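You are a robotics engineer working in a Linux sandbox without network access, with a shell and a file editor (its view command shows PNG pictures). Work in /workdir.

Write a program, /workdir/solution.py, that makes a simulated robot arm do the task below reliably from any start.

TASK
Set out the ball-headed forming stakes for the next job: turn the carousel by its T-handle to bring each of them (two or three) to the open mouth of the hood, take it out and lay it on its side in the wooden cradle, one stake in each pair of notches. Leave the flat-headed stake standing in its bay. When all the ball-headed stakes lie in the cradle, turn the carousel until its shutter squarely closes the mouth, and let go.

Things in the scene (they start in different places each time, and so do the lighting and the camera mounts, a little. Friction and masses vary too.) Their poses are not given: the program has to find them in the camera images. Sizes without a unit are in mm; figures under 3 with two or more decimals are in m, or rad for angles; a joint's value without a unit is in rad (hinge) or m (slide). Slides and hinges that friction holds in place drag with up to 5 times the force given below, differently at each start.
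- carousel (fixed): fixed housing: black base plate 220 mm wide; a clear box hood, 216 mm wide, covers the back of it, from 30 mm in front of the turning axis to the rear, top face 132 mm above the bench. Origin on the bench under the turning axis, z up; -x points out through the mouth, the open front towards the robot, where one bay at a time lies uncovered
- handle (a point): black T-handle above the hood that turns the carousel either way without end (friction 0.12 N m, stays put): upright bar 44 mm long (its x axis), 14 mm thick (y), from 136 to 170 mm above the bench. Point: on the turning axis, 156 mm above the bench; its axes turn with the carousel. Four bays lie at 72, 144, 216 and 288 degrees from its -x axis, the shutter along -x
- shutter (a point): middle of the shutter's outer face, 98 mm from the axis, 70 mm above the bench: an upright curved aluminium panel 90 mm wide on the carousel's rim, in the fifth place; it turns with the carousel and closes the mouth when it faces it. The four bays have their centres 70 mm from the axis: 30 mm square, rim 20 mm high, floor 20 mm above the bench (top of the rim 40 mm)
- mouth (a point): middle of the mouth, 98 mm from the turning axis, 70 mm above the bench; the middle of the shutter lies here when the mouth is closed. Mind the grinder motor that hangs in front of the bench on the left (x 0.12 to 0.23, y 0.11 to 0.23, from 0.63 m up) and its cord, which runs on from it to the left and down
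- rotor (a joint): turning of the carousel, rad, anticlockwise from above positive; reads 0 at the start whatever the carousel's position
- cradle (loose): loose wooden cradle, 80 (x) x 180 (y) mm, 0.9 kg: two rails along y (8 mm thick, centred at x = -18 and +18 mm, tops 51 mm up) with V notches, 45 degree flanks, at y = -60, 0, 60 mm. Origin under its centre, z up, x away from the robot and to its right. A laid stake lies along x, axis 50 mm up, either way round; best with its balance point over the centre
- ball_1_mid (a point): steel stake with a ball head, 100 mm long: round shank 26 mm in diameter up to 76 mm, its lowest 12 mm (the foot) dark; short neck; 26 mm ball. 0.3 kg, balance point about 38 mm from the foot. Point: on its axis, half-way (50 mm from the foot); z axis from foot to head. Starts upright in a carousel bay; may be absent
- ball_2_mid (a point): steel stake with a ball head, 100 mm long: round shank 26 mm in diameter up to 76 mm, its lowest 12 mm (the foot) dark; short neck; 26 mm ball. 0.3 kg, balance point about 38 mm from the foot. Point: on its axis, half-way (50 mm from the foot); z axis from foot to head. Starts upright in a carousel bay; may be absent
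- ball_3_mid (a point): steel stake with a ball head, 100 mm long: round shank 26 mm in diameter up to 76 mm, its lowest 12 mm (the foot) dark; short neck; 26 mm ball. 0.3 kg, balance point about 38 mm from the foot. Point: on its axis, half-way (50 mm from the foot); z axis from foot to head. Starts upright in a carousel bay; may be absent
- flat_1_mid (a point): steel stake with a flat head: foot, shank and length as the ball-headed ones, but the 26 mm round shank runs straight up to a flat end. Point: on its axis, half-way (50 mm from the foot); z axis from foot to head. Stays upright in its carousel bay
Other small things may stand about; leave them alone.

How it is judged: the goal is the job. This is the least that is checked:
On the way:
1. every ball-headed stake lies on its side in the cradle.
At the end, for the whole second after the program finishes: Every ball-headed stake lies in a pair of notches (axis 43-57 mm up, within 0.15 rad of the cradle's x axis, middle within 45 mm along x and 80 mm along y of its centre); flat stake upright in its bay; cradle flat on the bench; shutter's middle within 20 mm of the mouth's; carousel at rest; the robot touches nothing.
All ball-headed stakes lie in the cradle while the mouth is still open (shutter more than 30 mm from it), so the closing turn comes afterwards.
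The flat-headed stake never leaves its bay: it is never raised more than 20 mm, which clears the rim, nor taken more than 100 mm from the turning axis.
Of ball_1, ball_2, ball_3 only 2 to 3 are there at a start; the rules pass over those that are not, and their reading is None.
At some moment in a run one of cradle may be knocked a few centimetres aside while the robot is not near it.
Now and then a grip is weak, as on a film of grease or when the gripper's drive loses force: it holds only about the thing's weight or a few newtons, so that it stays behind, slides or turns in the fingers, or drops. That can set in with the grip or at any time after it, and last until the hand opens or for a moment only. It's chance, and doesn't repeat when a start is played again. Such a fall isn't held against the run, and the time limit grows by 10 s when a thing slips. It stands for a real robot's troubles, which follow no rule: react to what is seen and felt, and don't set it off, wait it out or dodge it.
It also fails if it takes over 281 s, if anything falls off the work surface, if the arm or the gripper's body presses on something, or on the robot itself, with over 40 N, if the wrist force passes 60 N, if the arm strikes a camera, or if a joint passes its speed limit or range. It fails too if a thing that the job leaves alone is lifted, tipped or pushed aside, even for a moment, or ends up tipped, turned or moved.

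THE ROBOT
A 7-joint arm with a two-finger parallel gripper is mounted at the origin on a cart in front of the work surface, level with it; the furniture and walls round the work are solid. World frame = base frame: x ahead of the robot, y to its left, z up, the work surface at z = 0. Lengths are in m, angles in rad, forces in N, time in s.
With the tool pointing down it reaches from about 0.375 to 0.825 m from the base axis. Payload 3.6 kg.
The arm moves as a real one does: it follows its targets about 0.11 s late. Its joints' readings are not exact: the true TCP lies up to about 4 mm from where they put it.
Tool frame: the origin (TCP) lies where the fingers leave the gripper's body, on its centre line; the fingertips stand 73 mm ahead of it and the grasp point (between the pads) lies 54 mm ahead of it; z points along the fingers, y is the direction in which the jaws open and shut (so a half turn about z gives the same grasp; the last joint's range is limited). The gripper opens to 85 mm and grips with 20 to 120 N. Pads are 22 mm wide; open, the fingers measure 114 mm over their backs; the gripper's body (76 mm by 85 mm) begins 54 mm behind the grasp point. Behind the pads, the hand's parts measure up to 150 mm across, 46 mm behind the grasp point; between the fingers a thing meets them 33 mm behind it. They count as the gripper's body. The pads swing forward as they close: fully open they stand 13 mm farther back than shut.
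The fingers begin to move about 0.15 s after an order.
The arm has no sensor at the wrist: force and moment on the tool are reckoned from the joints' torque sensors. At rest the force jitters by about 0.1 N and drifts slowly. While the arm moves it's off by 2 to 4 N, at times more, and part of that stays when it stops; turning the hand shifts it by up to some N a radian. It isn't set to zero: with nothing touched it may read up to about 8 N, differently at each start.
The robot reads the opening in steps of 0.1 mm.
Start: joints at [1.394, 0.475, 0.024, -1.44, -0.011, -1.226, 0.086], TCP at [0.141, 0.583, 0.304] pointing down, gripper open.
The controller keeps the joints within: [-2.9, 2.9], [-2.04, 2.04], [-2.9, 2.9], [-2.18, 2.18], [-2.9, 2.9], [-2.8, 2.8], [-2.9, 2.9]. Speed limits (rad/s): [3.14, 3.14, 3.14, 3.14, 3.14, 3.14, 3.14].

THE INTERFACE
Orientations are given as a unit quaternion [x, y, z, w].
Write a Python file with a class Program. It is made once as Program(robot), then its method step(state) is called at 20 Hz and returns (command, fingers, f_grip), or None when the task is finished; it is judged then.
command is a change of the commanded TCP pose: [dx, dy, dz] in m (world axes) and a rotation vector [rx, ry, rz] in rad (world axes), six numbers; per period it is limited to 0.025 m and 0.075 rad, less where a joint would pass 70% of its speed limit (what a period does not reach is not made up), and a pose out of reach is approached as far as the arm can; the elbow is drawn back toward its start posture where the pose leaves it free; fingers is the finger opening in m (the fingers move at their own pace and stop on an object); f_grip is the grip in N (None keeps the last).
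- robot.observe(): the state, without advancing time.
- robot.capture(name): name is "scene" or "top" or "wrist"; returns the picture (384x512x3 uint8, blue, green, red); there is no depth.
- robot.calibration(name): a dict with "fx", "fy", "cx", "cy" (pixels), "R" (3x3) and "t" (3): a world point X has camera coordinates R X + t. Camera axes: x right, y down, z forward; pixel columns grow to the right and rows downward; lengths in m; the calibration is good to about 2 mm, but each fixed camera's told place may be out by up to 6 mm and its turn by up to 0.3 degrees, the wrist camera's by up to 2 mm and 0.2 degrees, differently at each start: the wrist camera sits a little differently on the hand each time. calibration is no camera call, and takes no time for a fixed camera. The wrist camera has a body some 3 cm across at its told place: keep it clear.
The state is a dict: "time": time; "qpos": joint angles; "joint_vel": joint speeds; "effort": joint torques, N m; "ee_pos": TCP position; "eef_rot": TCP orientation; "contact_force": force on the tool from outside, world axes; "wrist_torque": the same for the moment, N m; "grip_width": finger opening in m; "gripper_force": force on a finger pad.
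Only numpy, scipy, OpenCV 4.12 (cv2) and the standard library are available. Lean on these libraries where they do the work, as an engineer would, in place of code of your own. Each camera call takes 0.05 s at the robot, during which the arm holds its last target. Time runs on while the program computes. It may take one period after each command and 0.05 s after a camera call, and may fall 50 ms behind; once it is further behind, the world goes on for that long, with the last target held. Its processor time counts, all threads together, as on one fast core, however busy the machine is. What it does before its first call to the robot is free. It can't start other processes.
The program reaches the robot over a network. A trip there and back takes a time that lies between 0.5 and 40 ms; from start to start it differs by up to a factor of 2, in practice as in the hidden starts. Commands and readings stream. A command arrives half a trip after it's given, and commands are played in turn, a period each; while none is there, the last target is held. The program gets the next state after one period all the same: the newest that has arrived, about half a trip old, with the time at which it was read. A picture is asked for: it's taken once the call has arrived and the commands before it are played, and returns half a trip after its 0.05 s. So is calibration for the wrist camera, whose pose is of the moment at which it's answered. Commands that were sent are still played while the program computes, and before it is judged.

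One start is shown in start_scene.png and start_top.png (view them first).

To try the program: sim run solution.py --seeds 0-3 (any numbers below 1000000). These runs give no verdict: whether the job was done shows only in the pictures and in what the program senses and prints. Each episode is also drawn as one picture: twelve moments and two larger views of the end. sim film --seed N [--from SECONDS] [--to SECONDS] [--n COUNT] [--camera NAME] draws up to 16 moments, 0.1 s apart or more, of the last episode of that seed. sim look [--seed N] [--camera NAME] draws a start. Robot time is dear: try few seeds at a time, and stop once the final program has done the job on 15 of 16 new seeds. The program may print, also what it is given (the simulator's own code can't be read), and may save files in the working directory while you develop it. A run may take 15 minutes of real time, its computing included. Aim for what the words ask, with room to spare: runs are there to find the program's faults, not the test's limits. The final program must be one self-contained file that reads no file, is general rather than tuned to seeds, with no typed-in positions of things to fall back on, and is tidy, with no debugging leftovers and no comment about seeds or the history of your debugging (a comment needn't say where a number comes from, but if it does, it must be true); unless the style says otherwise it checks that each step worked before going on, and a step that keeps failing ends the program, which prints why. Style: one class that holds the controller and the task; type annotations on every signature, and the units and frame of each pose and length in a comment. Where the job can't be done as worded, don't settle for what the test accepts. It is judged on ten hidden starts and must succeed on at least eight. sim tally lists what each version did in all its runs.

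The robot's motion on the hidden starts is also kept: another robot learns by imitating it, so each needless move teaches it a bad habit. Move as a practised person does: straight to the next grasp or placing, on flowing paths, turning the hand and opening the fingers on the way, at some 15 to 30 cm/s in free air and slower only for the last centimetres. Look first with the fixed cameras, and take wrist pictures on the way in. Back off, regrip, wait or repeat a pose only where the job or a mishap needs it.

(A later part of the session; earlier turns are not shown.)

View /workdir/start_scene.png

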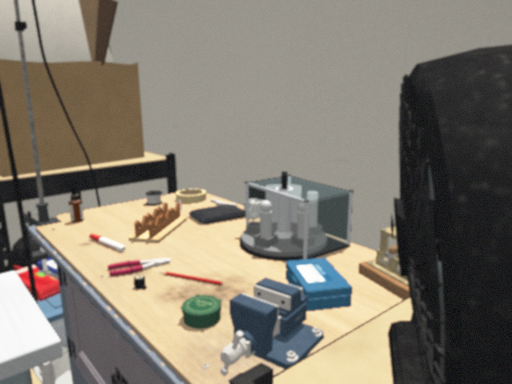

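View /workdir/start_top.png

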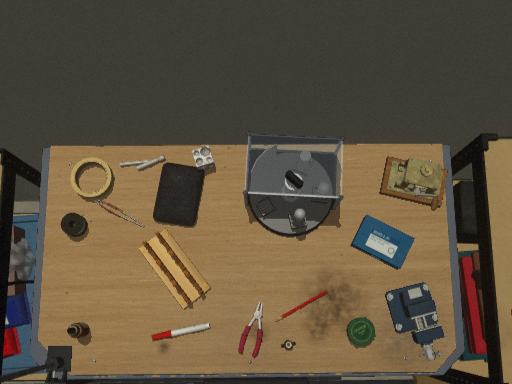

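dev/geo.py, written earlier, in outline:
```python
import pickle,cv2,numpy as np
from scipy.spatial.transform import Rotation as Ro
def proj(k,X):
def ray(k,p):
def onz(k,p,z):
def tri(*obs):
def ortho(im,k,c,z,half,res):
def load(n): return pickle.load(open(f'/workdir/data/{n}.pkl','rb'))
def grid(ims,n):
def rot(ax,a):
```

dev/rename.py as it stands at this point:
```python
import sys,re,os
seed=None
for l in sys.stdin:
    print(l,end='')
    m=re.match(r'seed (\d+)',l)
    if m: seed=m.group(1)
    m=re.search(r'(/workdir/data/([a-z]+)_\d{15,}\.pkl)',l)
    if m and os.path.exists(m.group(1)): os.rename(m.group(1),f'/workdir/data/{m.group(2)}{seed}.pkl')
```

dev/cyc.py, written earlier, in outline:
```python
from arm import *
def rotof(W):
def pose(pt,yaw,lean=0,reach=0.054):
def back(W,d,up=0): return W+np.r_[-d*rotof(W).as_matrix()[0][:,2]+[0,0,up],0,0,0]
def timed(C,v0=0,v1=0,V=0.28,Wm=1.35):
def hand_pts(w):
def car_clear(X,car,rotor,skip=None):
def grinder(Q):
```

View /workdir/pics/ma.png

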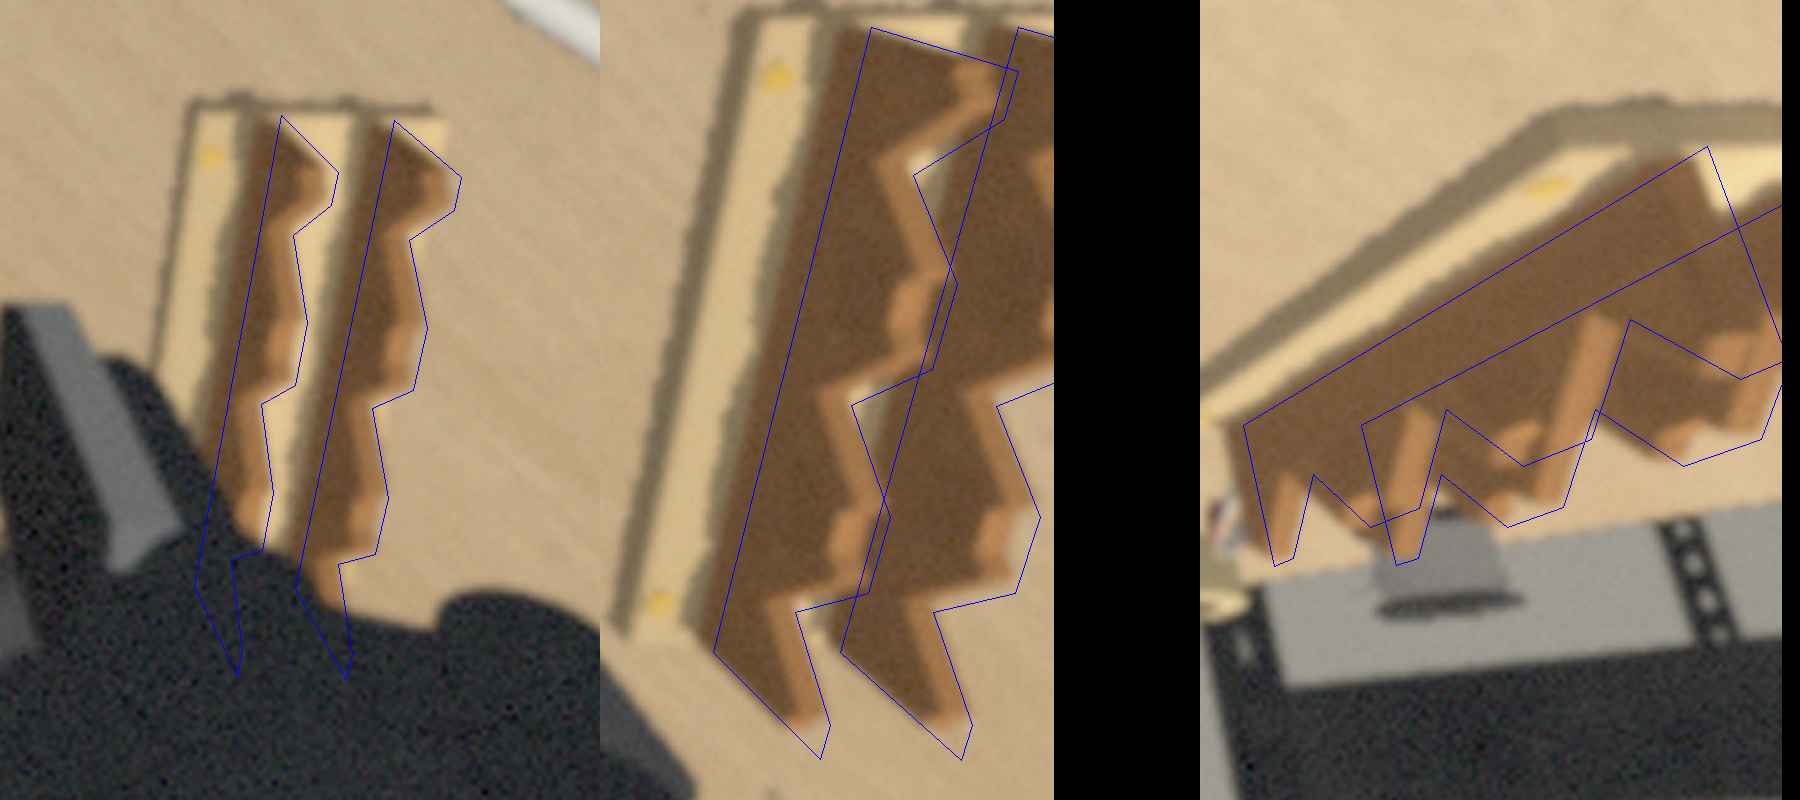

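```bash
cd /workdir; cat > solution.py <<'E'
"""Lays the ball-headed stakes of the carousel in the cradle and closes the shutter.

Lengths are in m, angles in rad, forces in N, times in s. "World" is the robot's base frame.
  hand pose   [x, y, z, spin, lean_x, lean_y], world: the grasp point; the heading of the tool's
              x axis (the camera's side), not wrapped, so that it follows the last joint; and the
              angle by which the wrist leans from the vertical towards +x and +y.
  bench pose  [x, y, yaw], world: a thing's origin on the bench and the heading of its x axis.
"""
import itertools
from typing import Any, Callable, Generator, Optional, Sequence

import cv2
import numpy as np
from scipy.interpolate import BSpline
from scipy.spatial.transform import Rotation

Array = np.ndarray
View = dict[str, Any]  # a camera's calibration with its picture and the maps made from it
Motion = Generator[Array, None, Any]  # yields one command a period

# Robot
PERIOD = 0.05  # s
GRASP_AHEAD = 0.054  # m, TCP to grasp point along tool z
SPEED, CREEP = 0.29, 0.06  # m/s, in free air and on the last centimetres
SPIN_RATE, TURN_RATE = 1.42, 1.1  # rad/s, in free air and with the handle
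ACCELERATION, CORNERING = 0.55, 1.2  # m/s^2, along and across the path
SPIN_LIMIT = 2.68  # rad, spin of the upright hand that the last joint allows with a margin
CRASH_FORCE = 30.0  # N

# Carousel (its own frame)
BAY_RADIUS, BAY_PITCH = 0.070, 2 * np.pi / 5  # m, rad
SHUTTER, BAYS = 0, (1, 2, 3, 4)  # places, anticlockwise
HANDLE_HEIGHT, HANDLE_THICKNESS = 0.162, 0.014  # m: grasp point above the bench; bar
# Where a place is brought, in rad anticlockwise from the middle of the mouth: (least, aim, most).
# The hand comes from the right, so bay 4 goes further to take the shutter out of its way.
STOPS = {0: (-0.05, 0.0, 0.05), 1: (-0.05, 0.1, 0.45), 2: (-0.05, 0.1, 0.45),
         3: (-0.05, 0.1, 0.45), 4: (0.33, 0.42, 0.5)}

# Stake (m along its axis from the foot)
RADIUS, SHANK, BALL_CENTRE, LENGTH, BALANCE = 0.013, 0.076, 0.087, 0.100, 0.038
FLOOR = 0.020  # m, foot above the bench in a bay
HOLD = 0.070  # m from the foot: where the tool's axis crosses the stake's
HOLD_AHEAD = 0.005  # m, that crossing ahead of the grasp point along tool z
HOLD_ANGLE = np.radians(55)  # between the tool's axis and the stake's
SIDE_ANGLE = 0.72  # rad, approach right of the carousel's front; straight on is inside the reach

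# Cradle (its own frame)
NOTCHES = (-0.06, 0.0, 0.06)  # m along y
LAID_HEIGHT = 0.050  # m, axis of a laid stake
LAID_BALANCE = 0.008  # m along x: off centre just enough for the fingers to clear the rail

# Hand poses that lead from the start to the bench. The grinder's motor, shaft and pole bar the
# direct way, so the arm leans back, turns over its own base and unfolds on their right.
ROUND_THE_GRINDER = np.array([
    [0.05, 0.31, 0.37, 1.48, 0.06, 0.15], [0.03, 0.12, 0.51, 1.48, 0.06, -0.01],
    [0.08, -0.09, 0.44, 0.50, 0.09, -0.29], [0.01, -0.06, 0.49, -2.08, -0.48, 0.11],
    [0.30, -0.20, 0.38, -1.78, 0.20, -0.85]])


class Program:
    """Controller and task. Motions are generators that yield one command a period."""

    def __init__(self, robot: Any) -> None:
        self.robot = robot
        self.job = self._job()
        self.state: dict[str, Any] = {}
        self.pose = np.zeros(6)  # commanded hand pose
        self.speed = 0.0  # m/s along the commanded path
        self.opening, self.grip = 0.085, 60.0  # m, N
        self.mount = np.eye(4)  # wrist camera to tool frame, m
        self.carousel = np.zeros(3)  # bench pose of the rotor; the shutter lies along its -x
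        self.hood_yaw = 0.0  # rad, world
        self.cradle = np.zeros(3)  # bench pose
        self.top_error = np.zeros(3)  # bench pose by the wrist camera less that by the top camera
        self.evidence = np.zeros((5, 2))  # for each place: a stake is there; its head is flat
        self.taken: set[int] = set()
        self.laid = 0
        self.handle_solid = np.vstack([
            self._grid([-0.022, 0.022], [-0.004, 0.004], [0.138, 0.168]),
            self._grid([-0.019, 0.019], [-0.007, 0.007], [0.136, 0.170])])  # m, rotor frame
        self.ball_solid = np.vstack([
            self._rings(RADIUS * np.cos(a), [FLOOR + BALL_CENTRE + RADIUS * np.sin(a)])
            for a in np.linspace(-1.5, 1.5, 11)])  # m, about a bay's centre on the bench

    def step(self, state: dict[str, Any]) -> Optional[tuple[Array, float, float]]:
        self.state = state
        try:
            return next(self.job), self.opening, self.grip
        except StopIteration:
            return None
        except RuntimeError as error:
            print(f"stopped at {state['time']:.1f} s: {error}")
            return None

    # ------------------------------------------------------------------ task

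    def _job(self) -> Motion:
        self._survey()
        lookout = np.r_[self.carousel[:2] + [-0.04, -0.05], 0.27, -1.5, -0.2, -0.45]
        yield from self._move(*ROUND_THE_GRINDER, lookout, arrive=CREEP)
        self._look_at_carousel(first=True)
        for _ in range(12):
            place, grip_spin, turn = self._plan()
            if turn:
                yield from self._turn(grip_spin, turn)
            if place == SHUTTER:
                yield from self._move(self._shifted(self.pose, up=0.07, lean=(0.15, -0.2)))
                return
            if (yield from self._take(place)):
                yield from self._lay()
        raise RuntimeError("the job does not come to an end")

    def _balls(self) -> list[int]:
        """The bays that most likely still hold a ball-headed stake."""
        left = [bay for bay in BAYS if bay not in self.taken]
        there, flat = self.evidence.T
        empty = min(left, key=lambda bay: there[bay])
        if there[empty] < 0 and len(left) > 1:
            left.remove(empty)
        left.remove(max(left, key=lambda bay: flat[bay]))
        return left

    def _plan(self) -> tuple[int, float, float]:
        """First step of the order with the least turning: place, spin to grip at, turn (rad)."""
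        best = (np.inf, (SHUTTER, 0.0, 0.0))
        for order in itertools.permutations(self._balls()):
            rotor, spin, total, steps = self.carousel[2], self.pose[3], 0.0, []
            for place in (*order, SHUTTER):
                cost, grip_spin, turn = self._best_turn(place, rotor, spin)
                steps.append((place, grip_spin, turn))
                rotor, spin, total = rotor + turn, self.cradle[2] + np.pi, total + cost
            best = min(best, (total, steps[0]))
        return best[1]

    def _best_turn(self, place: int, rotor: float, spin: float) -> tuple[float, float, float]:
        """Cost, spin to grip at and turn (rad, world) that bring a place to the mouth."""
        least, aim, most = STOPS[place]
        offset = self._wrap(rotor + place * BAY_PITCH - self.hood_yaw)
        onward = 0.0 if place == SHUTTER else 1.0
        take_spin = self._approach_heading() - np.pi
        if least <= offset <= most:
            return onward * abs(spin - take_spin), spin, 0.0
        short = self._wrap(aim - offset)
        options = [(0.0, short), (0.0, short - np.copysign(2 * np.pi, short)),
                   (10.0, float(np.clip(short, -2.0, 2.0)))]  # the last needs a second grip
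        return min((extra + 1.5 + 1.3 * abs(grip - spin) + 1.3 * abs(turn)
                    + onward * abs(grip + turn - take_spin), grip, turn)
                   for extra, turn in options for grip in self._wrap(rotor) + np.pi * np.arange(-1, 2)
                   if max(abs(grip), abs(grip + turn)) < SPIN_LIMIT)

    def _approach_heading(self) -> float:
        """World heading (rad) in which the fingers point when they take a stake."""
        return (self.hood_yaw + np.arctan2(self.carousel[1], self.carousel[0])) / 2 + SIDE_ANGLE

    def _turn(self, spin: float, turn: float) -> Motion:
        """Grips the handle with the hand at `spin` and turns it by `turn` (rad, world)."""
        start = self.pose
        hold = np.r_[self.carousel[:2], HANDLE_HEIGHT, spin, 0.0, 0.0]
        # The wrist leans out and to the right while it is high: that keeps the elbow off the motor.
        via = [self._shifted(hold, up=0.075, lean=(0.2, -0.2))]
        if start[2] < 0.2:
            via[:0] = [self._shifted(start, back=0.05, up=0.015),
                       np.r_[(start + 0.35 * (hold - start))[:2], 0.23,
                             start[3] + 0.4 * (spin - start[3]), 0.4, -0.45]]
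        self.opening = 0.040
        yield from self._move(*via, self._shifted(hold, up=0.035, lean=(0.12, -0.12)), arrive=CREEP)
        self._look_at_carousel()
        spin += self._wrap(2 * (self.carousel[2] - spin)) / 2
        yield from self._move(np.r_[self.carousel[:2], HANDLE_HEIGHT, spin, 0.0, 0.0])
        yield from self._wait(2)
        free = self.state["contact_force"].copy()
        yield from self._close(80.0)
        yielded = np.zeros(6)  # m, world: how far the hand has given way to the turning axis
        path = self._timed([self.pose, self.pose + [0, 0, 0, turn, 0, 0]], 0.0, SPEED, TURN_RATE)
        for pose in (*path, *[path[-1]] * 3):
            push = (self.state["contact_force"] - free)[:2]
            yielded[:2] += 1.5e-5 * push * max(0.0, 1 - 3.0 / (np.linalg.norm(push) + 1e-6))
            yield self._command(pose + yielded)
        self.carousel[2] += turn
        yield from self._open(0.042)

    def _take(self, bay: int) -> Motion:
        """Takes the stake out of the bay at the mouth; returns whether the fingers hold it."""
        start, hold = self.pose, self._hold_pose(self._bay_centre(bay))
        near = self._shifted(hold, back=0.04, up=0.02)
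        spin = hold[3] - start[3]
        via = [np.r_[hold[:3] + [-0.04, -0.06, 0.10], start[3] + 0.8 * spin, -0.2, -0.85],
               self._shifted(near, back=0.02, up=0.015)]
        if start[2] < 0.2:
            via[:0] = [self._shifted(start, up=0.045, lean=(0.1, -0.15)),
                       np.r_[start[:3] + [-0.01, -0.01, 0.06], start[3] + 0.25 * spin, 0.0, -0.5]]
        self.opening = 0.042
        yield from self._move(*via, near, arrive=CREEP)
        centre = self._look_at_stake(bay)
        yield from self._move(self._hold_pose(centre), top=0.12)
        yield from self._close(100.0)
        self.taken.add(bay)
        return True

    def _hold_pose(self, centre: Array) -> Array:
        """Hand pose that holds a stake standing in a bay at `centre` (m, world xy)."""
        heading = self._approach_heading()
        pose = np.r_[centre, FLOOR + HOLD, heading - np.pi, -HOLD_ANGLE * self._unit(heading)]
        return self._shifted(pose, back=HOLD_AHEAD)

    def _lay_pose(self) -> Array:
        """Hand pose that holds the stake in the next pair of notches, head along the cradle's +x."""
        point = np.array([[LAID_BALANCE + HOLD - BALANCE, NOTCHES[self.laid], LAID_HEIGHT]])
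        pose = np.r_[self._place(self.cradle, point)[0], self.cradle[2] + np.pi,
                     (np.pi / 2 - HOLD_ANGLE) * self._unit(self.cradle[2])]
        return self._shifted(pose, back=HOLD_AHEAD)

    def _lay(self) -> Motion:
        """Carries the held stake to the cradle, lowers it into its notches and lets go."""
        self.cradle = self._find_cradle(self._view("top"))[0] + self.top_error
        start, goal = self.pose, self._lay_pose()
        lifted, spin = self._shifted(start, up=0.04), goal[3] - start[3]
        midway = np.r_[start[:2] + [-0.07, 0.04], 0.19, start[3] + 0.3 * spin, -0.2, -0.8]
        over = np.r_[0.6 * goal[:2] + 0.4 * midway[:2], 0.2, start[3] + 0.8 * spin, 0.25, -0.65]
        near = self._shifted(goal, up=0.04)
        yield from self._move(lifted, self._shifted(lifted, back=0.04, up=0.01), midway, over,
                              self._shifted(near, back=0.015, up=0.035), near, arrive=CREEP)
        seen, _ = self._fit_cradle(self._view("wrist"), self.cradle, 0.015)
        self.top_error += seen - self.cradle
        self.cradle = seen
        goal = self._lay_pose()
        yield from self._move(self._shifted(goal, up=0.02), self._shifted(goal, up=0.008),
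                              top=0.1, arrive=0.025)
        free = self.state["contact_force"][2]
        while self.pose[2] > goal[2] - 0.008 and self.state["contact_force"][2] - free < 4.0:
            yield self._command(self._shifted(self.pose, up=-0.02 * PERIOD))
        self.speed = 0.0
        yield from self._open(0.040)
        self.laid += 1

    # ---------------------------------------------------------------- motion

    def _move(self, *via: Array, top: float = SPEED, arrive: float = 0.0) -> Motion:
        """Follows the spline that the hand poses `via` span; `top` and `arrive` are in m/s."""
        free = self.state["contact_force"].copy()
        for pose in self._timed([self.pose, *via], arrive, top, SPIN_RATE):
            if np.linalg.norm(self.state["contact_force"] - free) > CRASH_FORCE:
                raise RuntimeError("the hand ran into something")
            yield self._command(pose)
        self.speed = arrive

    def _timed(self, poses: Sequence[Array], arrive: float, top: float, rate: float) -> Array:
        """One hand pose a period along a spline, within `top` m/s and `rate` rad/s."""
        degree = min(3, len(poses) - 1)
        knots = np.r_[[0] * degree, np.linspace(0, 1, len(poses) - degree + 1), [1] * degree]
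        path = BSpline(knots, np.array(poses), degree)(np.linspace(0, 1, 200))
        turns, moves = self._rotation(path), np.diff(path[:, :3], axis=0)
        steps = np.maximum(np.linalg.norm(moves, axis=1),
                           (turns[1:] * turns[:-1].inv()).magnitude() * SPEED / rate) + 1e-9
        bend = np.linalg.norm(np.diff(moves / steps[:, None], axis=0), axis=1) / steps[1:]
        caps = np.r_[self.speed, np.minimum(top, np.sqrt(CORNERING / (bend + 1e-9))), arrive]
        along = np.r_[0, np.cumsum(steps)]
        speeds = np.sqrt((caps ** 2 + 2 * ACCELERATION * np.abs(along[:, None] - along)).min(axis=1))
        times = np.r_[0, np.cumsum(2 * steps / (speeds[1:] + speeds[:-1]))]
        ticks = np.linspace(0, times[-1], int(np.ceil(times[-1] / PERIOD)) + 1)[1:]
        return np.stack([np.interp(ticks, times, column) for column in path.T], axis=1)

    def _command(self, pose: Array) -> Array:
        """The change of TCP pose (m, rad, world) from the commanded hand pose to `pose`."""
        old, new = self._rotation(self.pose), self._rotation(pose)
        ahead = [0.0, 0.0, GRASP_AHEAD]
        shift = pose[:3] - new.apply(ahead) - self.pose[:3] + old.apply(ahead)
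        self.pose = pose
        return np.r_[shift, (new * old.inv()).as_rotvec()]

    def _wait(self, periods: int) -> Motion:
        for _ in range(periods):
            yield np.zeros(6)

    def _close(self, force: float) -> Motion:
        """Closes the fingers with `force` (N) until they have stopped."""
        self.opening, self.grip = 0.0, force
        yield from self._wait(5)
        for _ in range(30):
            width = self.state["grip_width"]
            yield from self._wait(1)
            if width - self.state["grip_width"] < 0.0004:
                return

    def _open(self, opening: float) -> Motion:
        """Opens the fingers to `opening` (m) and waits until they have let go."""
        clear = min(self.state["grip_width"] + 0.007, opening - 0.003)
        self.opening = opening
        for _ in range(30):
            yield from self._wait(1)
            if self.state["grip_width"] > clear:
                return
        raise RuntimeError("the fingers do not open")

    def _measured_pose(self) -> Array:
        """The hand pose by the joints' readings, its spin taken nearest the commanded one."""
        tool = Rotation.from_quat(self.state["eef_rot"])
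        wrist = -tool.apply([0.0, 0.0, 1.0])
        lean = wrist[:2] / np.sinc(np.arccos(np.clip(wrist[2], -1, 1)) / np.pi)
        pose = np.r_[self.state["ee_pos"] - GRASP_AHEAD * wrist, self.pose[3], lean]
        pose[3] -= (self._rotation(pose).inv() * tool).as_rotvec()[2]
        return pose

    @staticmethod
    def _rotation(pose: Array) -> Rotation:
        """Tool to world for one or many hand poses."""
        zero = np.zeros_like(pose[..., 3])
        lean = Rotation.from_rotvec(np.stack([-pose[..., 5], pose[..., 4], zero], axis=-1))
        half = pose[..., 3] / 2
        return lean * Rotation.from_quat(np.stack([np.cos(half), np.sin(half), zero, zero], axis=-1))

    def _shifted(self, pose: Array, back: float = 0.0, up: float = 0.0,
                 lean: Sequence[float] = (0.0, 0.0)) -> Array:
        """A hand pose drawn `back` along the tool (m), raised by `up` (m) and leant on (rad)."""
        return pose + np.r_[self._rotation(pose).apply([0.0, 0.0, -back]) + [0, 0, up], 0.0, lean]

    # ------------------------------------------------------------ perception

    def _survey(self) -> None:
        """Finds the carousel, its contents and the cradle with the fixed cameras."""
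        self.pose = self._measured_pose()
        top, scene, wrist = self._view("top"), self._view("scene"), self.robot.calibration("wrist")
        to_tool = Rotation.from_quat(self.state["eef_rot"]).as_matrix().T
        self.mount[:3, :3] = to_tool @ wrist["R"].T
        self.mount[:3, 3] = to_tool @ (-wrist["R"].T @ wrist["t"] - self.state["ee_pos"])

        # The carousel is a grey disc in the wood's colour; on it lies the dark bar of the handle.
        wood = cv2.GaussianBlur(np.clip(self._tint(top, 0), 0, 0.6), (0, 0), 1.5)
        disc = np.vstack([self._arc(0.1, 1.4, 0.01), self._arc(0.06, 3.0, 0.05)])
        rough, _ = self._search(self._contrast(top, wood, self._arc(0.122, 1.4, 0.0), disc),
                                [0.55, 0.0, 0.0], [0.25, 0.4, 0.0], [0.01, 0.01, 1.0], 2)
        along, light = np.linspace(-0.019, 0.019, 9), np.log(top["grey"] + 6)
        beside = np.vstack([self._grid(along, [-0.012, 0.012], [0.16]),
                            self._grid([-0.027, 0.027], [-0.004, 0.0, 0.004], [0.16])])
        bar = self._contrast(top, light, beside, self._grid(along, [-0.004, 0.004], [0.165]))
        rough, _ = self._search(bar, rough, [0.021, 0.021, 1.6], [0.003, 0.003, 0.15], 2)
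        handle, score = self._fit_handle(top, rough, 0.003, 0.1)
        if score < 0.5:
            raise RuntimeError("the carousel's handle is not to be seen")

        across = np.linspace(-0.1, 0.1, 30)  # the bright front bar of the hood
        front = self._contrast(top, light, self._grid([-0.030], across, [0.132]),
                               self._grid([-0.036, -0.024], across, [0.132]))
        self.hood_yaw = self._search(front, [*handle[:2], 0.0], [0.006, 0.0, 0.7],
                                     [0.002, 1.0, 0.02], 3)[0][2]
        self.carousel = max((handle, handle + [0, 0, np.pi]), key=lambda pose: self._fit_layout(top, pose))
        self._weigh_bays(top)
        self._align(scene)
        self._weigh_bays(scene)
        self.cradle, score = self._find_cradle(top)
        if score < 0.3:
            raise RuntimeError("the cradle is not to be seen")

    def _look_at_carousel(self, first: bool = False) -> None:
        """Refines the rotor's pose and the bays' contents with a wrist picture."""
        view = self._view("wrist")
        seen, score = self._fit_handle(view, self.carousel, 0.015 if first else 0.006, 0.2)
        if score < 0.5:
            raise RuntimeError("the handle is not where it was")
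        if first:
            self.top_error[:2] = (seen - self.carousel)[:2]
        self.carousel = seen
        self._weigh_bays(view)

    def _look_at_stake(self, bay: int) -> Array:
        """Centre (m, world xy) of the stake in the bay at the mouth, by a wrist picture."""
        view = self._view("wrist")
        across = np.r_[self._unit(self._approach_heading() + np.pi / 2), 0.0]
        poses = np.r_[self._bay_centre(bay), 0.0] + np.arange(-0.01, 0.0101, 0.0005)[:, None] * across
        points, normals, _ = self._outline(view, poses[len(poses) // 2], self._rings(RADIUS, [0.04, 0.096]))
        side = (points[:, 2] > 0.045) & (points[:, 2] < 0.092)
        score = self._edges(view, poses, points[side], normals[side], 0.3).mean(axis=1)
        return poses[score.argmax(), :2]

    def _bay_centre(self, bay: int, rotor: Optional[Array] = None) -> Array:
        """World xy (m) of a bay for the rotor's bench pose, by default the present one."""
        rotor = self.carousel if rotor is None else rotor
        return rotor[:2] - BAY_RADIUS * self._unit(rotor[2] + bay * BAY_PITCH)

    def _fit_handle(self, view: View, pose: Array, reach: float, swing: float) -> tuple[Array, float]:
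        """Bench pose of the handle within `reach` (m) and `swing` (rad) of `pose`, and its score."""
        span, step = np.array([reach, reach, swing]), np.array([0.0015, 0.0015, 0.05])
        for _ in range(2):
            points, normals, _ = self._outline(view, pose, self.handle_solid)
            pose, score = self._search(
                lambda poses: np.tanh((self._sample(view, view["gradient"], self._place(poses, points))
                                       * normals).sum(axis=2)).mean(axis=1), pose, span, step, 1)
            span, step = step, step / 2
        return pose, score

    def _align(self, view: View) -> None:
        """Shifts a fixed camera's principal point so that it shows the handle where it is."""
        points, normals, _ = self._outline(view, self.carousel, self.handle_solid)
        pixels = self._project(view, self._place(self.carousel, points))
        shift, _ = self._search(
            lambda shifts: np.tanh((cv2.remap(view["gradient"], np.float32(pixels + shifts[:, None]), None,
                                              cv2.INTER_LINEAR) * normals).sum(axis=2)).mean(axis=1),
            [0.0, 0.0], [9.0, 9.0], [1.0, 1.0], 2)
        view["cx"], view["cy"] = view["cx"] + shift[0], view["cy"] + shift[1]

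    def _fit_layout(self, view: View, rotor: Array) -> float:
        """How well the shutter's rim and the stakes show for a bench pose of the rotor."""
        rim = self._arc(0.097, 0.44, 0.12)
        tangents = np.gradient(self._project(view, self._place(rotor, rim)), axis=0)
        normals = tangents[:, ::-1] * [1, -1] / np.linalg.norm(tangents, axis=1, keepdims=True)
        poses = rotor + self._grid([-0.002, 0.0, 0.002], [-0.002, 0.0, 0.002], [0.0])
        shutter = self._edges(view, poses, rim, normals).mean(axis=1).max()
        return 100 * shutter + sum(self._stake_scores(view, rotor, bay).max() for bay in BAYS)

    def _weigh_bays(self, view: View) -> None:
        for bay in set(BAYS) - self.taken:
            ball, flat = self._stake_scores(view, self.carousel, bay)
            self.evidence[bay] += max(ball, flat), flat - ball

    def _stake_scores(self, view: View, rotor: Array, bay: int) -> Array:
        """Pixels of outline that speak for a ball-headed and for a flat-headed stake in a bay."""
        centre = np.r_[self._bay_centre(bay, rotor), 0.0]
        poses = centre + self._grid(*[np.linspace(-0.003, 0.003, 5)] * 2, [0.0])
        scores = []
        for parts in ([self.ball_solid, self._rings(RADIUS, [0.05, FLOOR + SHANK])],
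                      [self._rings(RADIUS, [0.05, FLOOR + LENGTH])]):
            total = np.zeros(len(poses))
            for solid in parts:
                points, normals, spacing = self._outline(view, centre, solid)
                keep = points[:, 2] > 0.06
                total += (self._edges(view, poses, points[keep], normals[keep]) - 0.25).sum(axis=1) * spacing
            scores.append(total.max())
        return np.array(scores)

    def _rail_map(self, view: View) -> Array:
        """+1 on the rails' red-brown wood, -1 on other wood and 0 on anything else."""
        red, wooden = self._tint(view, 1), (self._tint(view, 0) > 0.25) & (view["grey"] > 25)
        red -= np.median(red[::4, ::4][wooden[::4, ::4]])
        return np.float32(np.clip((red - 0.12) / 0.08, -1, 1) * (wooden & (red < 0.6)))

    def _find_cradle(self, view: View) -> tuple[Array, float]:
        """Bench pose of the cradle anywhere in a top picture, and its score."""
        rails = cv2.GaussianBlur(self._rail_map(view), (0, 0), 2.0)
        ys = np.linspace(-0.08, 0.08, 7)
        rows, cols = np.nonzero(rails[::3, ::3] > -0.3)
        spots = self._lift(view, 3.0 * np.c_[cols, rows], 0.04)[:, :2]
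        spots = spots[np.linalg.norm(spots, axis=1) < 0.8]
        poses = np.vstack([np.c_[spots + 0.018 * self._unit(yaw), np.full(len(spots), yaw)]
                           for yaw in np.arange(-2.3, 0.8, 0.12)])
        lines = self._contrast(view, rails, self._grid([-0.018, 0.018], ys, [0.04]),
                               self._grid([-0.036, 0.0, 0.036], ys[::2], [0.04]))
        return self._fit_cradle(view, poses[lines(poses).argmax()], 0.02)

    def _fit_cradle(self, view: View, pose: Array, reach: float) -> tuple[Array, float]:
        """Bench pose of the cradle within `reach` (m) of `pose`, and its score (1 at best)."""
        rails = self._rail_map(view)
        ys = [-0.09, *[y + d for y in NOTCHES for d in (-0.0194, 0.0, 0.0194)], 0.09, 0.09, -0.09]
        zs = [0.051, *[0.051, 0.0316, 0.051] * 3, 0.051, 0.008, 0.008]
        faces = [np.c_[np.full(13, x), ys, zs] for x in (-0.022, -0.018, -0.014, 0.014, 0.018, 0.022)]
        span, step = np.array([reach, reach, 0.1]), np.array([0.004, 0.004, 0.05])
        for width in (11, 5):  # pixels of border round the drawn rails
            mask = np.zeros(rails.shape, np.uint8)
            for face in faces:
                cv2.fillPoly(mask, [np.int32(16 * self._project(view, self._place(pose, face)))], 1, shift=4)
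            kernel = np.ones((2 * width + 1,) * 2, np.uint8)
            parts = []
            for region in (mask - cv2.erode(mask, kernel), cv2.dilate(mask, kernel) - mask):
                pixels = np.argwhere(region)[:, ::-1]
                points = self._lift(view, pixels[::max(1, len(pixels) // 300)], 0.035) - np.r_[pose[:2], 0]
                parts.append(self._place(np.array([0.0, 0.0, -pose[2]]), points))
            pose, score = self._search(self._contrast(view, rails, *parts), pose, span, step, 2)
            span, step = np.array([0.003, 0.003, 0.03]), np.array([0.0015, 0.0015, 0.015])
        return pose, score / 2

    # ------------------------------------------------------- picture helpers

    def _view(self, name: str) -> View:
        """Takes a picture. The wrist camera's pose is the mean of those just before and after."""
        before = self.robot.observe()
        picture = cv2.GaussianBlur(np.float32(self.robot.capture(name)), (0, 0), 0.8)
        if name == "wrist":
            after = self.robot.observe()
            tool = Rotation.from_quat([before["eef_rot"], after["eef_rot"]]).mean().as_matrix()
            centre = (before["ee_pos"] + after["ee_pos"]) / 2 + tool @ self.mount[:3, 3]
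            to_camera = (tool @ self.mount[:3, :3]).T
            self.lens = getattr(self, "lens", None) or self.robot.calibration(name)
            view = dict(self.lens, R=to_camera, t=-to_camera @ centre)
        else:
            view = dict(self.robot.calibration(name))
        grey = cv2.cvtColor(picture, cv2.COLOR_BGR2GRAY)
        root = np.sqrt(grey + 4)  # evens out the noise between light and shade
        gradient = cv2.merge([cv2.Scharr(root, -1, 1, 0), cv2.Scharr(root, -1, 0, 1)]) / 32
        return dict(view, picture=picture, grey=grey, gradient=gradient)

    @staticmethod
    def _tint(view: View, channel: int) -> Array:
        """Log ratio of red to another channel, which shadows leave nearly unchanged."""
        return np.log((view["picture"][..., 2] + 4) / (view["picture"][..., channel] + 4))

    @staticmethod
    def _project(view: View, points: Array) -> Array:
        """Pixels of world points (m)."""
        seen = np.float32(points) @ np.float32(view["R"].T) + np.float32(view["t"])
        return (seen[..., :2] / seen[..., 2:] * np.float32([view["fx"], view["fy"]])
                + np.float32([view["cx"], view["cy"]]))

    @staticmethod
    def _lift(view: View, pixels: Array, height: float) -> Array:
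        """World points (m) that pixels show at `height` (m) above the bench."""
        rays = np.c_[(pixels - [view["cx"], view["cy"]]) / [view["fx"], view["fy"]],
                     np.ones(len(pixels))] @ view["R"]
        centre = -view["R"].T @ view["t"]
        return centre + rays * (height - centre[2]) / rays[:, 2:]

    def _sample(self, view: View, image: Array, points: Array) -> Array:
        """Values of a map at rows of world points (m)."""
        return cv2.remap(image, self._project(view, points), None, cv2.INTER_LINEAR)

    def _contrast(self, view: View, image: Array, high: Array, low: Array) -> Callable[[Array], Array]:
        """Score of bench poses: a map's mean at a thing's points `high` less that at `low` (m)."""
        return lambda poses: (self._sample(view, image, self._place(poses, high)).mean(axis=1)
                              - self._sample(view, image, self._place(poses, low)).mean(axis=1))

    def _edges(self, view: View, poses: Array, points: Array, normals: Array, faint: float = 0.05) -> Array:
        """For each bench pose and point (m, thing's frame): +1 on an edge so oriented, -1 across."""
        gradient = self._sample(view, view["gradient"], self._place(poses, points))
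        power = (gradient ** 2).sum(axis=2)
        return (2 * (gradient * normals).sum(axis=2) ** 2 - power) / (power + faint ** 2)

    def _outline(self, view: View, pose: Array, solid: Array) -> tuple[Array, Array, float]:
        """Silhouette of a convex solid: points (m, its frame), outward normals, spacing (pixels)."""
        pixels = self._project(view, self._place(pose, solid))
        hull = cv2.convexHull(pixels, returnPoints=False).ravel()
        hull = np.r_[hull, hull[0]]
        sides = np.diff(pixels[hull], axis=0)
        along = np.r_[0, np.cumsum(np.linalg.norm(sides, axis=1))]
        count = int(np.clip(along[-1] / 1.5, 16, 90))
        marks = (np.arange(count) + 0.5) * along[-1] / count
        normals = sides[np.searchsorted(along, marks) - 1][:, ::-1] * [1, -1]
        return (np.stack([np.interp(marks, along, column) for column in solid[hull].T], axis=1),
                np.float32(normals / np.linalg.norm(normals, axis=1, keepdims=True)), along[-1] / count)

    def _search(self, score: Callable[[Array], Array], centre: Sequence[float], span: Sequence[float],
                step: Sequence[float], halvings: int) -> tuple[Array, float]:
        """Best point and score on a grid that is narrowed round the best, `halvings` times."""
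        for _ in range(halvings + 1):
            grid = centre + self._grid(*[np.arange(-round(a / b), round(a / b) + 1) * b
                                         for a, b in zip(span, step)])
            scores = score(grid)
            centre, span, step = grid[scores.argmax()], np.minimum(span, step), np.divide(step, 2)
        return centre, float(scores.max())

    # ------------------------------------------------------ geometry helpers

    @staticmethod
    def _place(poses: Array, points: Array) -> Array:
        """World positions (m) of a thing's points (m, its frame) for one or many bench poses."""
        x, y, yaw = np.float32(poses).T[..., None]
        cos, sin, (u, v, w) = np.cos(yaw), np.sin(yaw), np.float32(points).T
        return np.stack([x + cos * u - sin * v, y + sin * u + cos * v, 0 * x + w], axis=-1)

    @staticmethod
    def _grid(*axes: Sequence[float]) -> Array:
        return np.stack(np.meshgrid(*axes, indexing="ij"), axis=-1).reshape(-1, len(axes))

    @staticmethod
    def _arc(radius: float, half_angle: float, height: float, count: int = 16) -> Array:
        """Points (m) on a level arc about the z axis, `half_angle` (rad) either side of -x."""
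        angles = np.linspace(-half_angle, half_angle, count)
        return np.c_[-radius * np.cos(angles), radius * np.sin(angles), np.full(count, height)]

    def _rings(self, radius: float, heights: Sequence[float]) -> Array:
        """Points (m) on level circles about the z axis."""
        return np.vstack([self._arc(radius, np.pi * 23 / 24, height, 24) for height in heights])

    @staticmethod
    def _unit(heading: float) -> Array:
        return np.array([np.cos(heading), np.sin(heading)])

    @staticmethod
    def _wrap(angle: float) -> float:
        return (angle + np.pi) % (2 * np.pi) - np.pi
E
cat > dev/tail.py <<'E'

# ---- dev wrapper
import pickle as _pk, time as _tm, inspect as _ins, traceback as _tb
_Core=Program
class _Rob:
    def __init__(s,r): s.r=r; s.last=None
    def __getattr__(s,n): return getattr(s.r,n)
    def capture(s,n): s.last=s.r.capture(n); return s.last
class Program(_Core):
    def __init__(s,robot):
        super().__init__(_Rob(robot)); s.f=f'/workdir/data/run_{_tm.time_ns()}.pkl'; s.log=[]; s.phase=''; s.fh=open(s.f,'wb'); print(s.f)
    def _view(s,name):
        t=s.robot.observe()['time'];v=super()._view(name)
        _pk.dump(('pic',dict(name=name,t=t,im=s.robot.last,k={a:v[a] for a in('R','t','fx','fy','cx','cy')},by=_ins.stack(0)[1].function,carousel=s.carousel.copy(),hood=s.hood_yaw,cradle=s.cradle.copy(),taken=set(s.taken),laid=s.laid,pose=s.pose.copy(),st=s.robot.observe(),mount=s.mount.copy())),s.fh)
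        return v
    def step(s,st):
        try: r=super().step(st)
        except Exception: _tb.print_exc(file=__import__('sys').stdout); r=None
        g=s.job;names=[]
        while g is not None and getattr(g,'gi_frame',None): names.append(f'{g.gi_code.co_name}'); g=g.gi_yieldfrom
        ph='/'.join(names[1:3])
        _pk.dump(('st',(st,s.pose.copy(),ph,s.opening)),s.fh);s.fh.flush()
        top=names[1] if len(names)>1 else ''
        if top!=s.phase:
            s.phase=top;print(f"{st['time']:.1f} {top} car {s.carousel.round(4)} cr {s.cradle.round(4)} ev {s.evidence[1:].T.round().astype(int).tolist()} w {st['grip_width']:.4f}")
        return r
E
cat > dev/fake.py <<'E'
import sys;sys.path.insert(0,'/workdir')
from geo import *
import solution,importlib
def loadrun(s):
    f=open(f'/workdir/data/run{s}.pkl','rb');L=[];P=[]
    while True:
        try:k,v=pickle.load(f)
        except Exception:break
        (L if k=='st' else P).append(v)
    return L,P
class Fake:
    def __init__(s,d): s.d=d
    def capture(s,n): return s.d[n][0]
    def calibration(s,n): return s.d[n][1]
    def observe(s): return s.d['st']
def mkview(p):
    P=solution.Program(Fake({'top':(p['im'],p['k']),'st':p['st']}));return P._view('top')
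if __name__=='__main__':
  import time
  for s in range(12):
    d=load(f'probe{s}');P=solution.Program(Fake(d));P.state=d['st'];t=time.time();P._survey();print(s,round(time.time()-t,2),P.carousel,round(P.hood_yaw,3),P.cradle,P._find_cradle(P._view('top'))[1],P.evidence[1:].T.round().tolist(),P._balls(),P._plan(),P.pose[3])
E
cat > dev/go.sh <<'E'
#!/bin/bash
cd /workdir; cat solution.py dev/tail.py > dev/run.py; sim run dev/run.py --seeds $1 | python3 dev/rename.py
E
chmod +x dev/go.sh; OMP_NUM_THREADS=1 python3 dev/fake.py
```

```text
Traceback (most recent call last):
  File "/workdir/dev/fake.py", line 21, in <module>
    d=load(f'probe{s}');P=solution.Program(Fake(d));P.state=d['st'];t=time.time();P._survey();print(s,round(time.time()-t,2),P.carousel,round(P.hood_yaw,3),P.cradle,P._find_cradle(P._view('top'))[1],P.evidence[1:].T.round().tolist(),P._balls(),P._plan(),P.pose[3])
                                                                                  ~~~~~~~~~^^
  File "/workdir/solution.py", line 350, in _survey
    self.cradle, score = self._find_cradle(top)
                         ~~~~~~~~~~~~~~~~~^^^^^
  File "/workdir/solution.py", line 447, in _find_cradle
    return self._fit_cradle(view, poses[lines(poses).argmax()], 0.02)
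                                        ~~~~~^^^^^^^
  File "/workdir/solution.py", line 516, in <lambda>
    return lambda poses: (self._sample(view, image, self._place(poses, high)).mean(axis=1)
                          ~~~~~~~~~~~~^^^^^^^^^^^^^^^^^^^^^^^^^^^^^^^^^^^^^^^
  File "/workdir/solution.py", line 512, in _sample
    return cv2.remap(image, self._project(view, points), None, cv2.INTER_LINEAR)
           ~~~~~~~~~^^^^^^^^^^^^^^^^^^^^^^^^^^^^^^^^^^^^^^^^^^^^^^^^^^^^^^^^^^^^
cv2.error: OpenCV(4.12.0) /io/opencv/modules/imgproc/src/imgwarp.cpp:1713: error: (-215:Assertion failed) dst.cols < SHRT_MAX && dst.rows < SHRT_MAX && src.cols < SHRT_MAX && src.rows < SHRT_MAX in function 'remap'
```

```bash
cd /workdir; python3 - <<'E'
s=open('solution.py').read()
s=s.replace("""        rails = cv2.GaussianBlur(self._rail_map(view), (0, 0), 2.0)
""","""        rails = self._rail_map(view)
""").replace("""        rows, cols = np.nonzero(rails[::3, ::3] > -0.3)
        spots = self._lift(view, 3.0 * np.c_[cols, rows], 0.04)[:, :2]
        spots = spots[np.linalg.norm(spots, axis=1) < 0.8]
""","""        spots = self._lift(view, 2.0 * np.argwhere(rails[::2, ::2] > 0.5)[:, ::-1], 0.04)[:, :2]
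        spots = spots[(np.linalg.norm(spots, axis=1) < 0.8) & (np.abs(spots[:, 1]) < 0.45)]
        spots = spots[::len(spots) // 500 + 1]
""").replace("lines = self._contrast(view, rails, self._grid([-0.018, 0.018], ys, [0.04]),","lines = self._contrast(view, cv2.blur(rails, (3, 3)), self._grid([-0.018, 0.018], ys, [0.04]),")
open('solution.py','w').write(s)
E
OMP_NUM_THREADS=1 python3 dev/fake.py
```

```text
0 0.13 [ 0.6521 -0.122   1.4   ] -0.12 [ 0.4992  0.1558 -0.86  ] 0.6757341623306274 [[35.0, 37.0, 50.0, 39.0], [-7.0, -19.0, -11.0, -21.0]] [2, 3, 4] (2, np.float64(1.3999999999999995), np.float64(-3.9332741228718344)) 1.3345418375095628
1 0.12 [ 0.6561 -0.085  -0.575 ] -0.017 [ 0.4782  0.1618 -0.86  ] 0.7438036203384399 [[72.0, 64.0, 43.0, 36.0], [7.0, -10.0, -12.0, -15.0]] [2, 3, 4] (2, np.float64(-0.5750000000000002), np.float64(-1.8557741228718343)) 1.3345819879037553
2 0.1 [ 0.6833 -0.1314  2.2791] -0.08 [ 0.4904  0.1756 -0.9425] 0.6851511001586914 [[38.0, 22.0, 34.0, 57.0], [-25.0, -8.0, -19.0, 14.0]] [1, 2, 3] (1, np.float64(2.2790926535897933), np.float64(-3.51572971502571)) 1.3346213034150833
3 0.11 [ 0.6625 -0.1091  0.9625] -0.078 [ 0.4782  0.174  -0.8225] 0.6842473745346069 [[72.0, 37.0, 43.0, 31.0], [0.0, -21.0, -3.0, 29.0]] [1, 2, 3] (1, np.float64(0.9625000000000004), np.float64(-2.196637061435917)) 1.334548168286111
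4 0.1 [ 0.6703 -0.1129  4.0166] -0.235 [ 0.4849  0.159  -0.81  ] 0.5765613317489624 [[72.0, 35.0, 66.0, -19.0], [10.0, -15.0, -12.0, -14.0]] [2, 3] (2, np.float64(0.875), np.float64(-0.3816814692820407)) 1.3346225299996528
5 0.11 [ 0.6437 -0.1289 -1.175 ] -0.242 [ 0.5296  0.2193 -0.8487] 0.4596005082130432 [[56.0, 68.0, 58.0, 30.0], [-22.0, 17.0, -14.0, -16.0]] [1, 3, 4] (1, np.float64(1.3346286711079525), 0.0) 1.3346286711079525
6 0.09 [ 0.6756 -0.1001  2.9666] -0.232 [ 0.5015  0.1913 -0.8725] 0.568164050579071 [[27.0, 65.0, 74.0, 46.0], [-17.0, 2.0, -25.0, -14.0]] [1, 3, 4] (3, np.float64(-0.17499999999999982), np.float64(-0.5858185307179595)) 1.3345626314264993
7 0.1 [ 0.6756 -0.1075 -1.075 ] -0.225 [ 0.4861  0.1931 -0.955 ] 0.5942898988723755 [[-20.0, 58.0, 54.0, 57.0], [15.0, 1.0, -15.0, -21.0]] [3, 4] (3, np.float64(2.066592653589793), np.float64(-2.819911184307752)) 1.3345550895405829
8 0.12 [ 0.6689 -0.1212  2.7041] -0.062 [ 0.4909  0.175  -0.955 ] 0.7515019178390503 [[55.0, 2.0, 47.0, 54.0], [-25.0, 22.0, -12.0, -1.0]] [1, 3, 4] (3, np.float64(1.3345102659008332), 0.0) 1.3345102659008332
9 0.09 [ 0.6587 -0.1355  1.7291] -0.12 [ 0.4823  0.2009 -0.74  ] 0.5602196455001831 [[42.0, 33.0, 76.0, 72.0], [1.0, -17.0, -28.0, -29.0]] [2, 3, 4] (4, np.float64(-1.4124999999999996), np.float64(-0.17245559215387551)) 1.334644641089993
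10 0.1 [ 0.6779 -0.1276  1.9166] -0.215 [ 0.4921  0.1882 -0.93  ] 0.7073782682418823 [[58.0, 51.0, 47.0, 51.0], [-19.0, -4.0, -10.0, -13.0]] [1, 3, 4] (4, np.float64(-1.2249999999999996), np.float64(-0.45495559215387615)) 1.3345901017949104
11 0.1 [ 0.6508 -0.0955 -0.4125] -0.162 [ 0.4758  0.1571 -0.9175] 0.5541685819625854 [[44.0, -3.0, 51.0, 53.0], [-4.0, 5.0, 2.0, -11.0]] [1, 4] (1, np.float64(-0.4125000000000001), np.float64(-0.9066370614359172)) 1.3345724186332462
```

```bash
cd /workdir; python3 - <<'E'
s=open('solution.py').read()
a=s.index("        lines = self._contrast(view, cv2.blur");b=s.index("    def _fit_cradle")
s=s[:a]+"""        round_about = np.vstack([self._grid([-0.036, 0.0, 0.036], ys[::2], [0.04]),
                                 self._grid([-0.018, 0.018], [-0.11, -0.1, 0.1, 0.11], [0.04])])
        lines = self._contrast(view, cv2.blur(rails, (3, 3)), self._grid([-0.018, 0.018], ys, [0.04]), round_about)
        rough, _ = self._search(lines, poses[lines(poses).argmax()], [0.048, 0.048, 0.08],
                                [0.004, 0.004, 0.04], 0)
        return self._fit_cradle(view, rough, 0.012)

"""+s[b:]
s=s.replace("for x in (-0.022, -0.018, -0.014, 0.014, 0.018, 0.022)]","for x in np.outer([-1, 1], np.linspace(0.014, 0.022, 5)).ravel()]")
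open('solution.py','w').write(s)
E
OMP_NUM_THREADS=1 python3 dev/fake.py | cut -c1-100
cat > dev/dry.py <<'E'
import sys;sys.path.insert(0,'/workdir')
from cyc import *
import solution
class Dry(solution.Program):
    def _survey(s):
        s.pose=np.array([.141,.583,.25,1.335,0,0]);s.carousel=np.array(s.cfg[0],float);s.hood_yaw=s.cfg[1];s.cradle=np.array(s.cfg[2],float)
        for b,c in zip((1,2,3,4),s.cfg[3]): s.evidence[b]={'b':(50,-20),'f':(50,20),'e':(-50,0)}[c]
    def _view(s,n): return None
    def _look_at_carousel(s,*a,**k): return True
    def _look_at_stake(s,b): return s._bay_centre(b)
    def _find_cradle(s,v): return s.cradle.copy(),1
    def _fit_cradle(s,v,p,r): return s.cradle.copy(),1
def dry(cfg,v=True,cls=Dry):
    P=cls(None);P.cfg=cfg;W=[];ph=[];w=.085;ws=[];ro=[];tk=[]
    while len(W)<3000:
        r=P.step(dict(time=len(W)/20,contact_force=np.zeros(3),grip_width=w,ee_pos=np.zeros(3)))
        if r is None:break
        g=P.job.gi_yieldfrom;nm=g.gi_code.co_name;w+=np.clip(max(r[1],.026 if nm!='_turn' else .014)-w,-.005,.005)
        W.append(P.pose.copy());ph.append(nm);ws.append(w);ro.append(P.carousel[2]-P.hood_yaw);tk.append(g.gi_frame.f_locals.get('bay',tk[-1] if tk else 0))
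    return analyse(np.array(W),ph,ws,ro,tk,np.r_[P.carousel[:2],P.hood_yaw],v)
def analyse(W,ph,ws,ro,tk,car,v,Q=None):
    R=solution.Program._rotation(W).as_matrix();T=W[:,:3]-.054*R[:,:,2]
    if Q is None: Q=btrack(Q0[None],T[None],R[None])[0]
    g=grinder(Q);sp=np.r_[0,np.abs(np.diff(Q,axis=0)).max(1)*20];lim=(LIM-np.abs(Q)).min(1);rows=[]
    i=0
    while i<len(W):
        j=i
        while j<len(W) and ph[j]==ph[i]:j+=1
        cc=np.full(5,1.)
        for k in range(i,j,2):
            if ph[i]=='_turn' and ws[k]<.035 and k>i+20:continue
            X=np.vstack([T[k]+hand_pts(ws[k])@R[k].T,surf(Q[k:k+1])[0]]);X=X[X[:,2]<.25]
            if len(X): a,b=car_clear(X,car,ro[k],tk[k] if ph[i]!='_turn' else None);cc=np.minimum(cc,np.r_[a,b])
        rows.append(np.r_[g[i:j].min(0),cc,lim[i:j].min(),-sp[i:j].max()])
        if v: print('%-8s %4.1f'%(ph[i],(j-i)/20),rows[-1].round(3),W[j-1,3].round(2),Q[j-1].round(2))
        i=j
    return np.min(rows,0),len(W)/20
if __name__=='__main__':
    np.set_printoptions(precision=3,linewidth=200)
    print('motor shaft roof wall shutter stakes handle lim speed')
    print(dry(([.652,-.122,1.4],-.12,[.499,.156,-.86],'fbbb')))
    rng=np.random.default_rng(0)
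    for i in range(int(sys.argv[1])):
        c=list('fbb'+rng.choice(['b','e']));rng.shuffle(c)
        cfg=([rng.choice([.64,.68]),rng.choice([-.135,-.085]),rng.uniform(-3.14,3.14)],rng.choice([-.25,0]),[rng.uniform(.47,.51),rng.uniform(.15,.2),rng.uniform(-.96,-.73)],c)
        print(np.array(cfg[0]),cfg[1],''.join(c),*dry(cfg,False))
E
OMP_NUM_THREADS=1 python3 dev/dry.py 14
```

```text
0 0.11 [ 0.6521 -0.122   1.4   ] -0.12 [ 0.4972  0.1538 -0.86  ] 0.7704048156738281 [[35.0, 37.0, 50
1 0.11 [ 0.6561 -0.085  -0.575 ] -0.017 [ 0.4782  0.1618 -0.86  ] 0.7525455951690674 [[72.0, 64.0, 4
2 0.09 [ 0.6833 -0.1314  2.2791] -0.08 [ 0.4864  0.1726 -0.94  ] 0.6924863457679749 [[38.0, 22.0, 34
3 0.1 [ 0.6625 -0.1091  0.9625] -0.078 [ 0.472  0.17  -0.82 ] 0.667618453502655 [[72.0, 37.0, 43.0, 
4 0.1 [ 0.6703 -0.1129  4.0166] -0.235 [ 0.4887  0.1638 -0.8012] 0.5810607671737671 [[72.0, 35.0, 66
5 0.11 [ 0.6437 -0.1289 -1.175 ] -0.242 [ 0.4969  0.1892 -0.8325] 0.7225779294967651 [[56.0, 68.0, 5
6 0.09 [ 0.6756 -0.1001  2.9666] -0.232 [ 0.5015  0.1913 -0.885 ] 0.611034095287323 [[27.0, 65.0, 74
7 0.09 [ 0.6756 -0.1075 -1.075 ] -0.225 [ 0.4874  0.1922 -0.9487] 0.575322687625885 [[-20.0, 58.0, 5
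8 0.11 [ 0.6689 -0.1212  2.7041] -0.062 [ 0.4949  0.177  -0.9525] 0.760979413986206 [[55.0, 2.0, 47.
9 0.09 [ 0.6587 -0.1355  1.7291] -0.12 [ 0.4763  0.1969 -0.74  ] 0.5798857808113098 [[42.0, 33.0, 76
10 0.1 [ 0.6779 -0.1276  1.9166] -0.215 [ 0.4881  0.1852 -0.9275] 0.7553632259368896 [[58.0, 51.0, 4
11 0.09 [ 0.6508 -0.0955 -0.4125] -0.162 [ 0.477   0.1552 -0.9125] 0.6540015935897827 [[44.0, -3.0, 
motor shaft roof wall shutter stakes handle lim speed
_move     6.3 [ 0.014  0.074  0.123  0.128  0.131  0.133  0.116  0.299 -1.408] -1.5 [-0.57  0.52  0.22 -1.34  0.4  -1.3   1.01]
_turn     2.5 [ 0.035  0.042  0.01   0.092  0.078  0.035  0.011  0.818 -1.3  ] -1.58 [-0.16  0.66  0.08 -1.36 -0.05 -1.12  1.51]
_take     2.5 [ 0.036  0.046  0.01   0.023  0.013  0.04   0.007  0.21  -1.538] -2.57 [-0.82  0.65  0.24 -1.95  1.42 -0.75  0.71]
_lay      5.2 [ 0.088  0.069  0.007  0.027  0.02   0.043  0.039  0.231 -1.089] 2.28 [-0.32  0.73  0.47 -1.72  0.2  -1.12 -2.3 ]
_turn     7.1 [ 0.036  0.002  0.01   0.062  0.078  0.035  0.011  0.46  -1.064] -2.53 [ 0.07  0.76 -0.36 -1.26  0.27 -1.17  2.24]
_take     2.5 [ 0.055  0.009  0.01   0.039  0.08   0.027  0.007  0.185 -1.861] -2.57 [-0.73  0.64  0.15 -1.98  1.5  -0.78  0.67]
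_lay      5.2 [ 0.092  0.06   0.013  0.041  0.12   0.033  0.027  0.205 -1.044] 2.28 [-0.25  0.79  0.48 -1.59  0.19 -1.17 -2.23]
_turn     4.8 [ 0.043  0.019  0.01   0.048  0.078  0.035  0.011  0.596 -1.243] -0.65 [-0.01  0.71 -0.19 -1.3   0.13 -1.14  0.44]
_take     3.0 [ 0.047  0.023  0.01   0.039  0.08   0.027  0.007  0.202 -1.326] -2.57 [-0.67  0.65  0.07 -1.96  1.52 -0.82  0.66]
_lay      5.2 [ 0.092  0.052  0.013  0.041  0.112  0.033  0.032  0.216 -1.002] 2.28 [-0.19  0.86  0.5  -1.43  0.17 -1.22 -2.15]
_turn     5.9 [ 0.035  0.014  0.01   0.06   0.078  0.035  0.013  0.35  -1.018] -0.12 [ 0.01  0.73 -0.23 -1.29  0.17 -1.15 -0.11]
_move     0.8 [ 0.048  0.018  0.009  0.078  0.079  0.039  0.007  0.894 -1.091] -0.12 [-0.17  0.75 -0.04 -1.01  0.19 -1.57 -0.1 ]
(array([ 0.014,  0.002,  0.007,  0.023,  0.013,  0.027,  0.007,  0.185, -1.861]), 51.05)
[ 0.64  -0.135 -3.036] -0.25 bfbe [ 0.014  0.008  0.009  0.035  0.034  0.025  0.007  0.124 -1.603] 40.2
[ 0.64  -0.085 -3.123] -0.25 fbbe [ 0.011  0.002  0.009  0.033  0.078  0.023  0.007  0.08  -1.557] 38.35
[ 0.68  -0.135 -0.486] -0.25 bfeb [ 0.014  0.015  0.007  0.02   0.011  0.024  0.007  0.195 -1.734] 38.55
[ 0.68  -0.135  3.122] 0.0 efbb [ 0.014  0.028  0.008  0.026  0.016  0.031  0.007  0.233 -1.413] 38.15
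[ 0.64  -0.085  0.159] 0.0 bbfe [ 0.013 -0.001  0.009  0.033  0.033  0.029  0.007  0.179 -1.409] 40.65
[ 0.68  -0.085 -1.119] 0.0 bbfb [ 0.013  0.003  0.007  0.024  0.014  0.029  0.007  0.248 -1.458] 46.5
[ 0.64  -0.135  2.089] -0.25 bbfe [ 0.014  0.018  0.009  0.036  0.034  0.025  0.007  0.126 -1.41 ] 40.4
[ 0.64  -0.085  1.861] -0.25 bfeb [ 0.013 -0.001  0.007  0.019  0.01   0.023  0.007  0.087 -1.802] 37.55
[ 0.68  -0.085 -1.264] 0.0 ebfb [ 0.013  0.004  0.007  0.024  0.014  0.029  0.007  0.235 -1.894] 36.6
[ 0.68  -0.135  2.855] -0.25 bbef [ 0.014  0.024  0.009  0.035  0.034  0.025  0.007  0.207 -1.413] 40.5
[ 0.64  -0.085 -0.016] 0.0 bfbb [ 0.013  0.001  0.007  0.025  0.015  0.029  0.007  0.178 -1.409] 51.85
[ 0.68  -0.085 -2.418] -0.25 bbbf [ 0.013  0.005  0.009  0.021  0.034  0.023  0.007  0.163 -1.741] 48.5
[ 0.68  -0.085 -2.206] 0.0 bebf [ 0.013  0.006  0.009  0.04   0.033  0.029  0.007  0.24  -1.613] 38.4
[ 0.68  -0.135 -1.469] 0.0 bfeb [ 0.014  0.016  0.008  0.026  0.016  0.031  0.007  0.296 -1.413] 37.45
```

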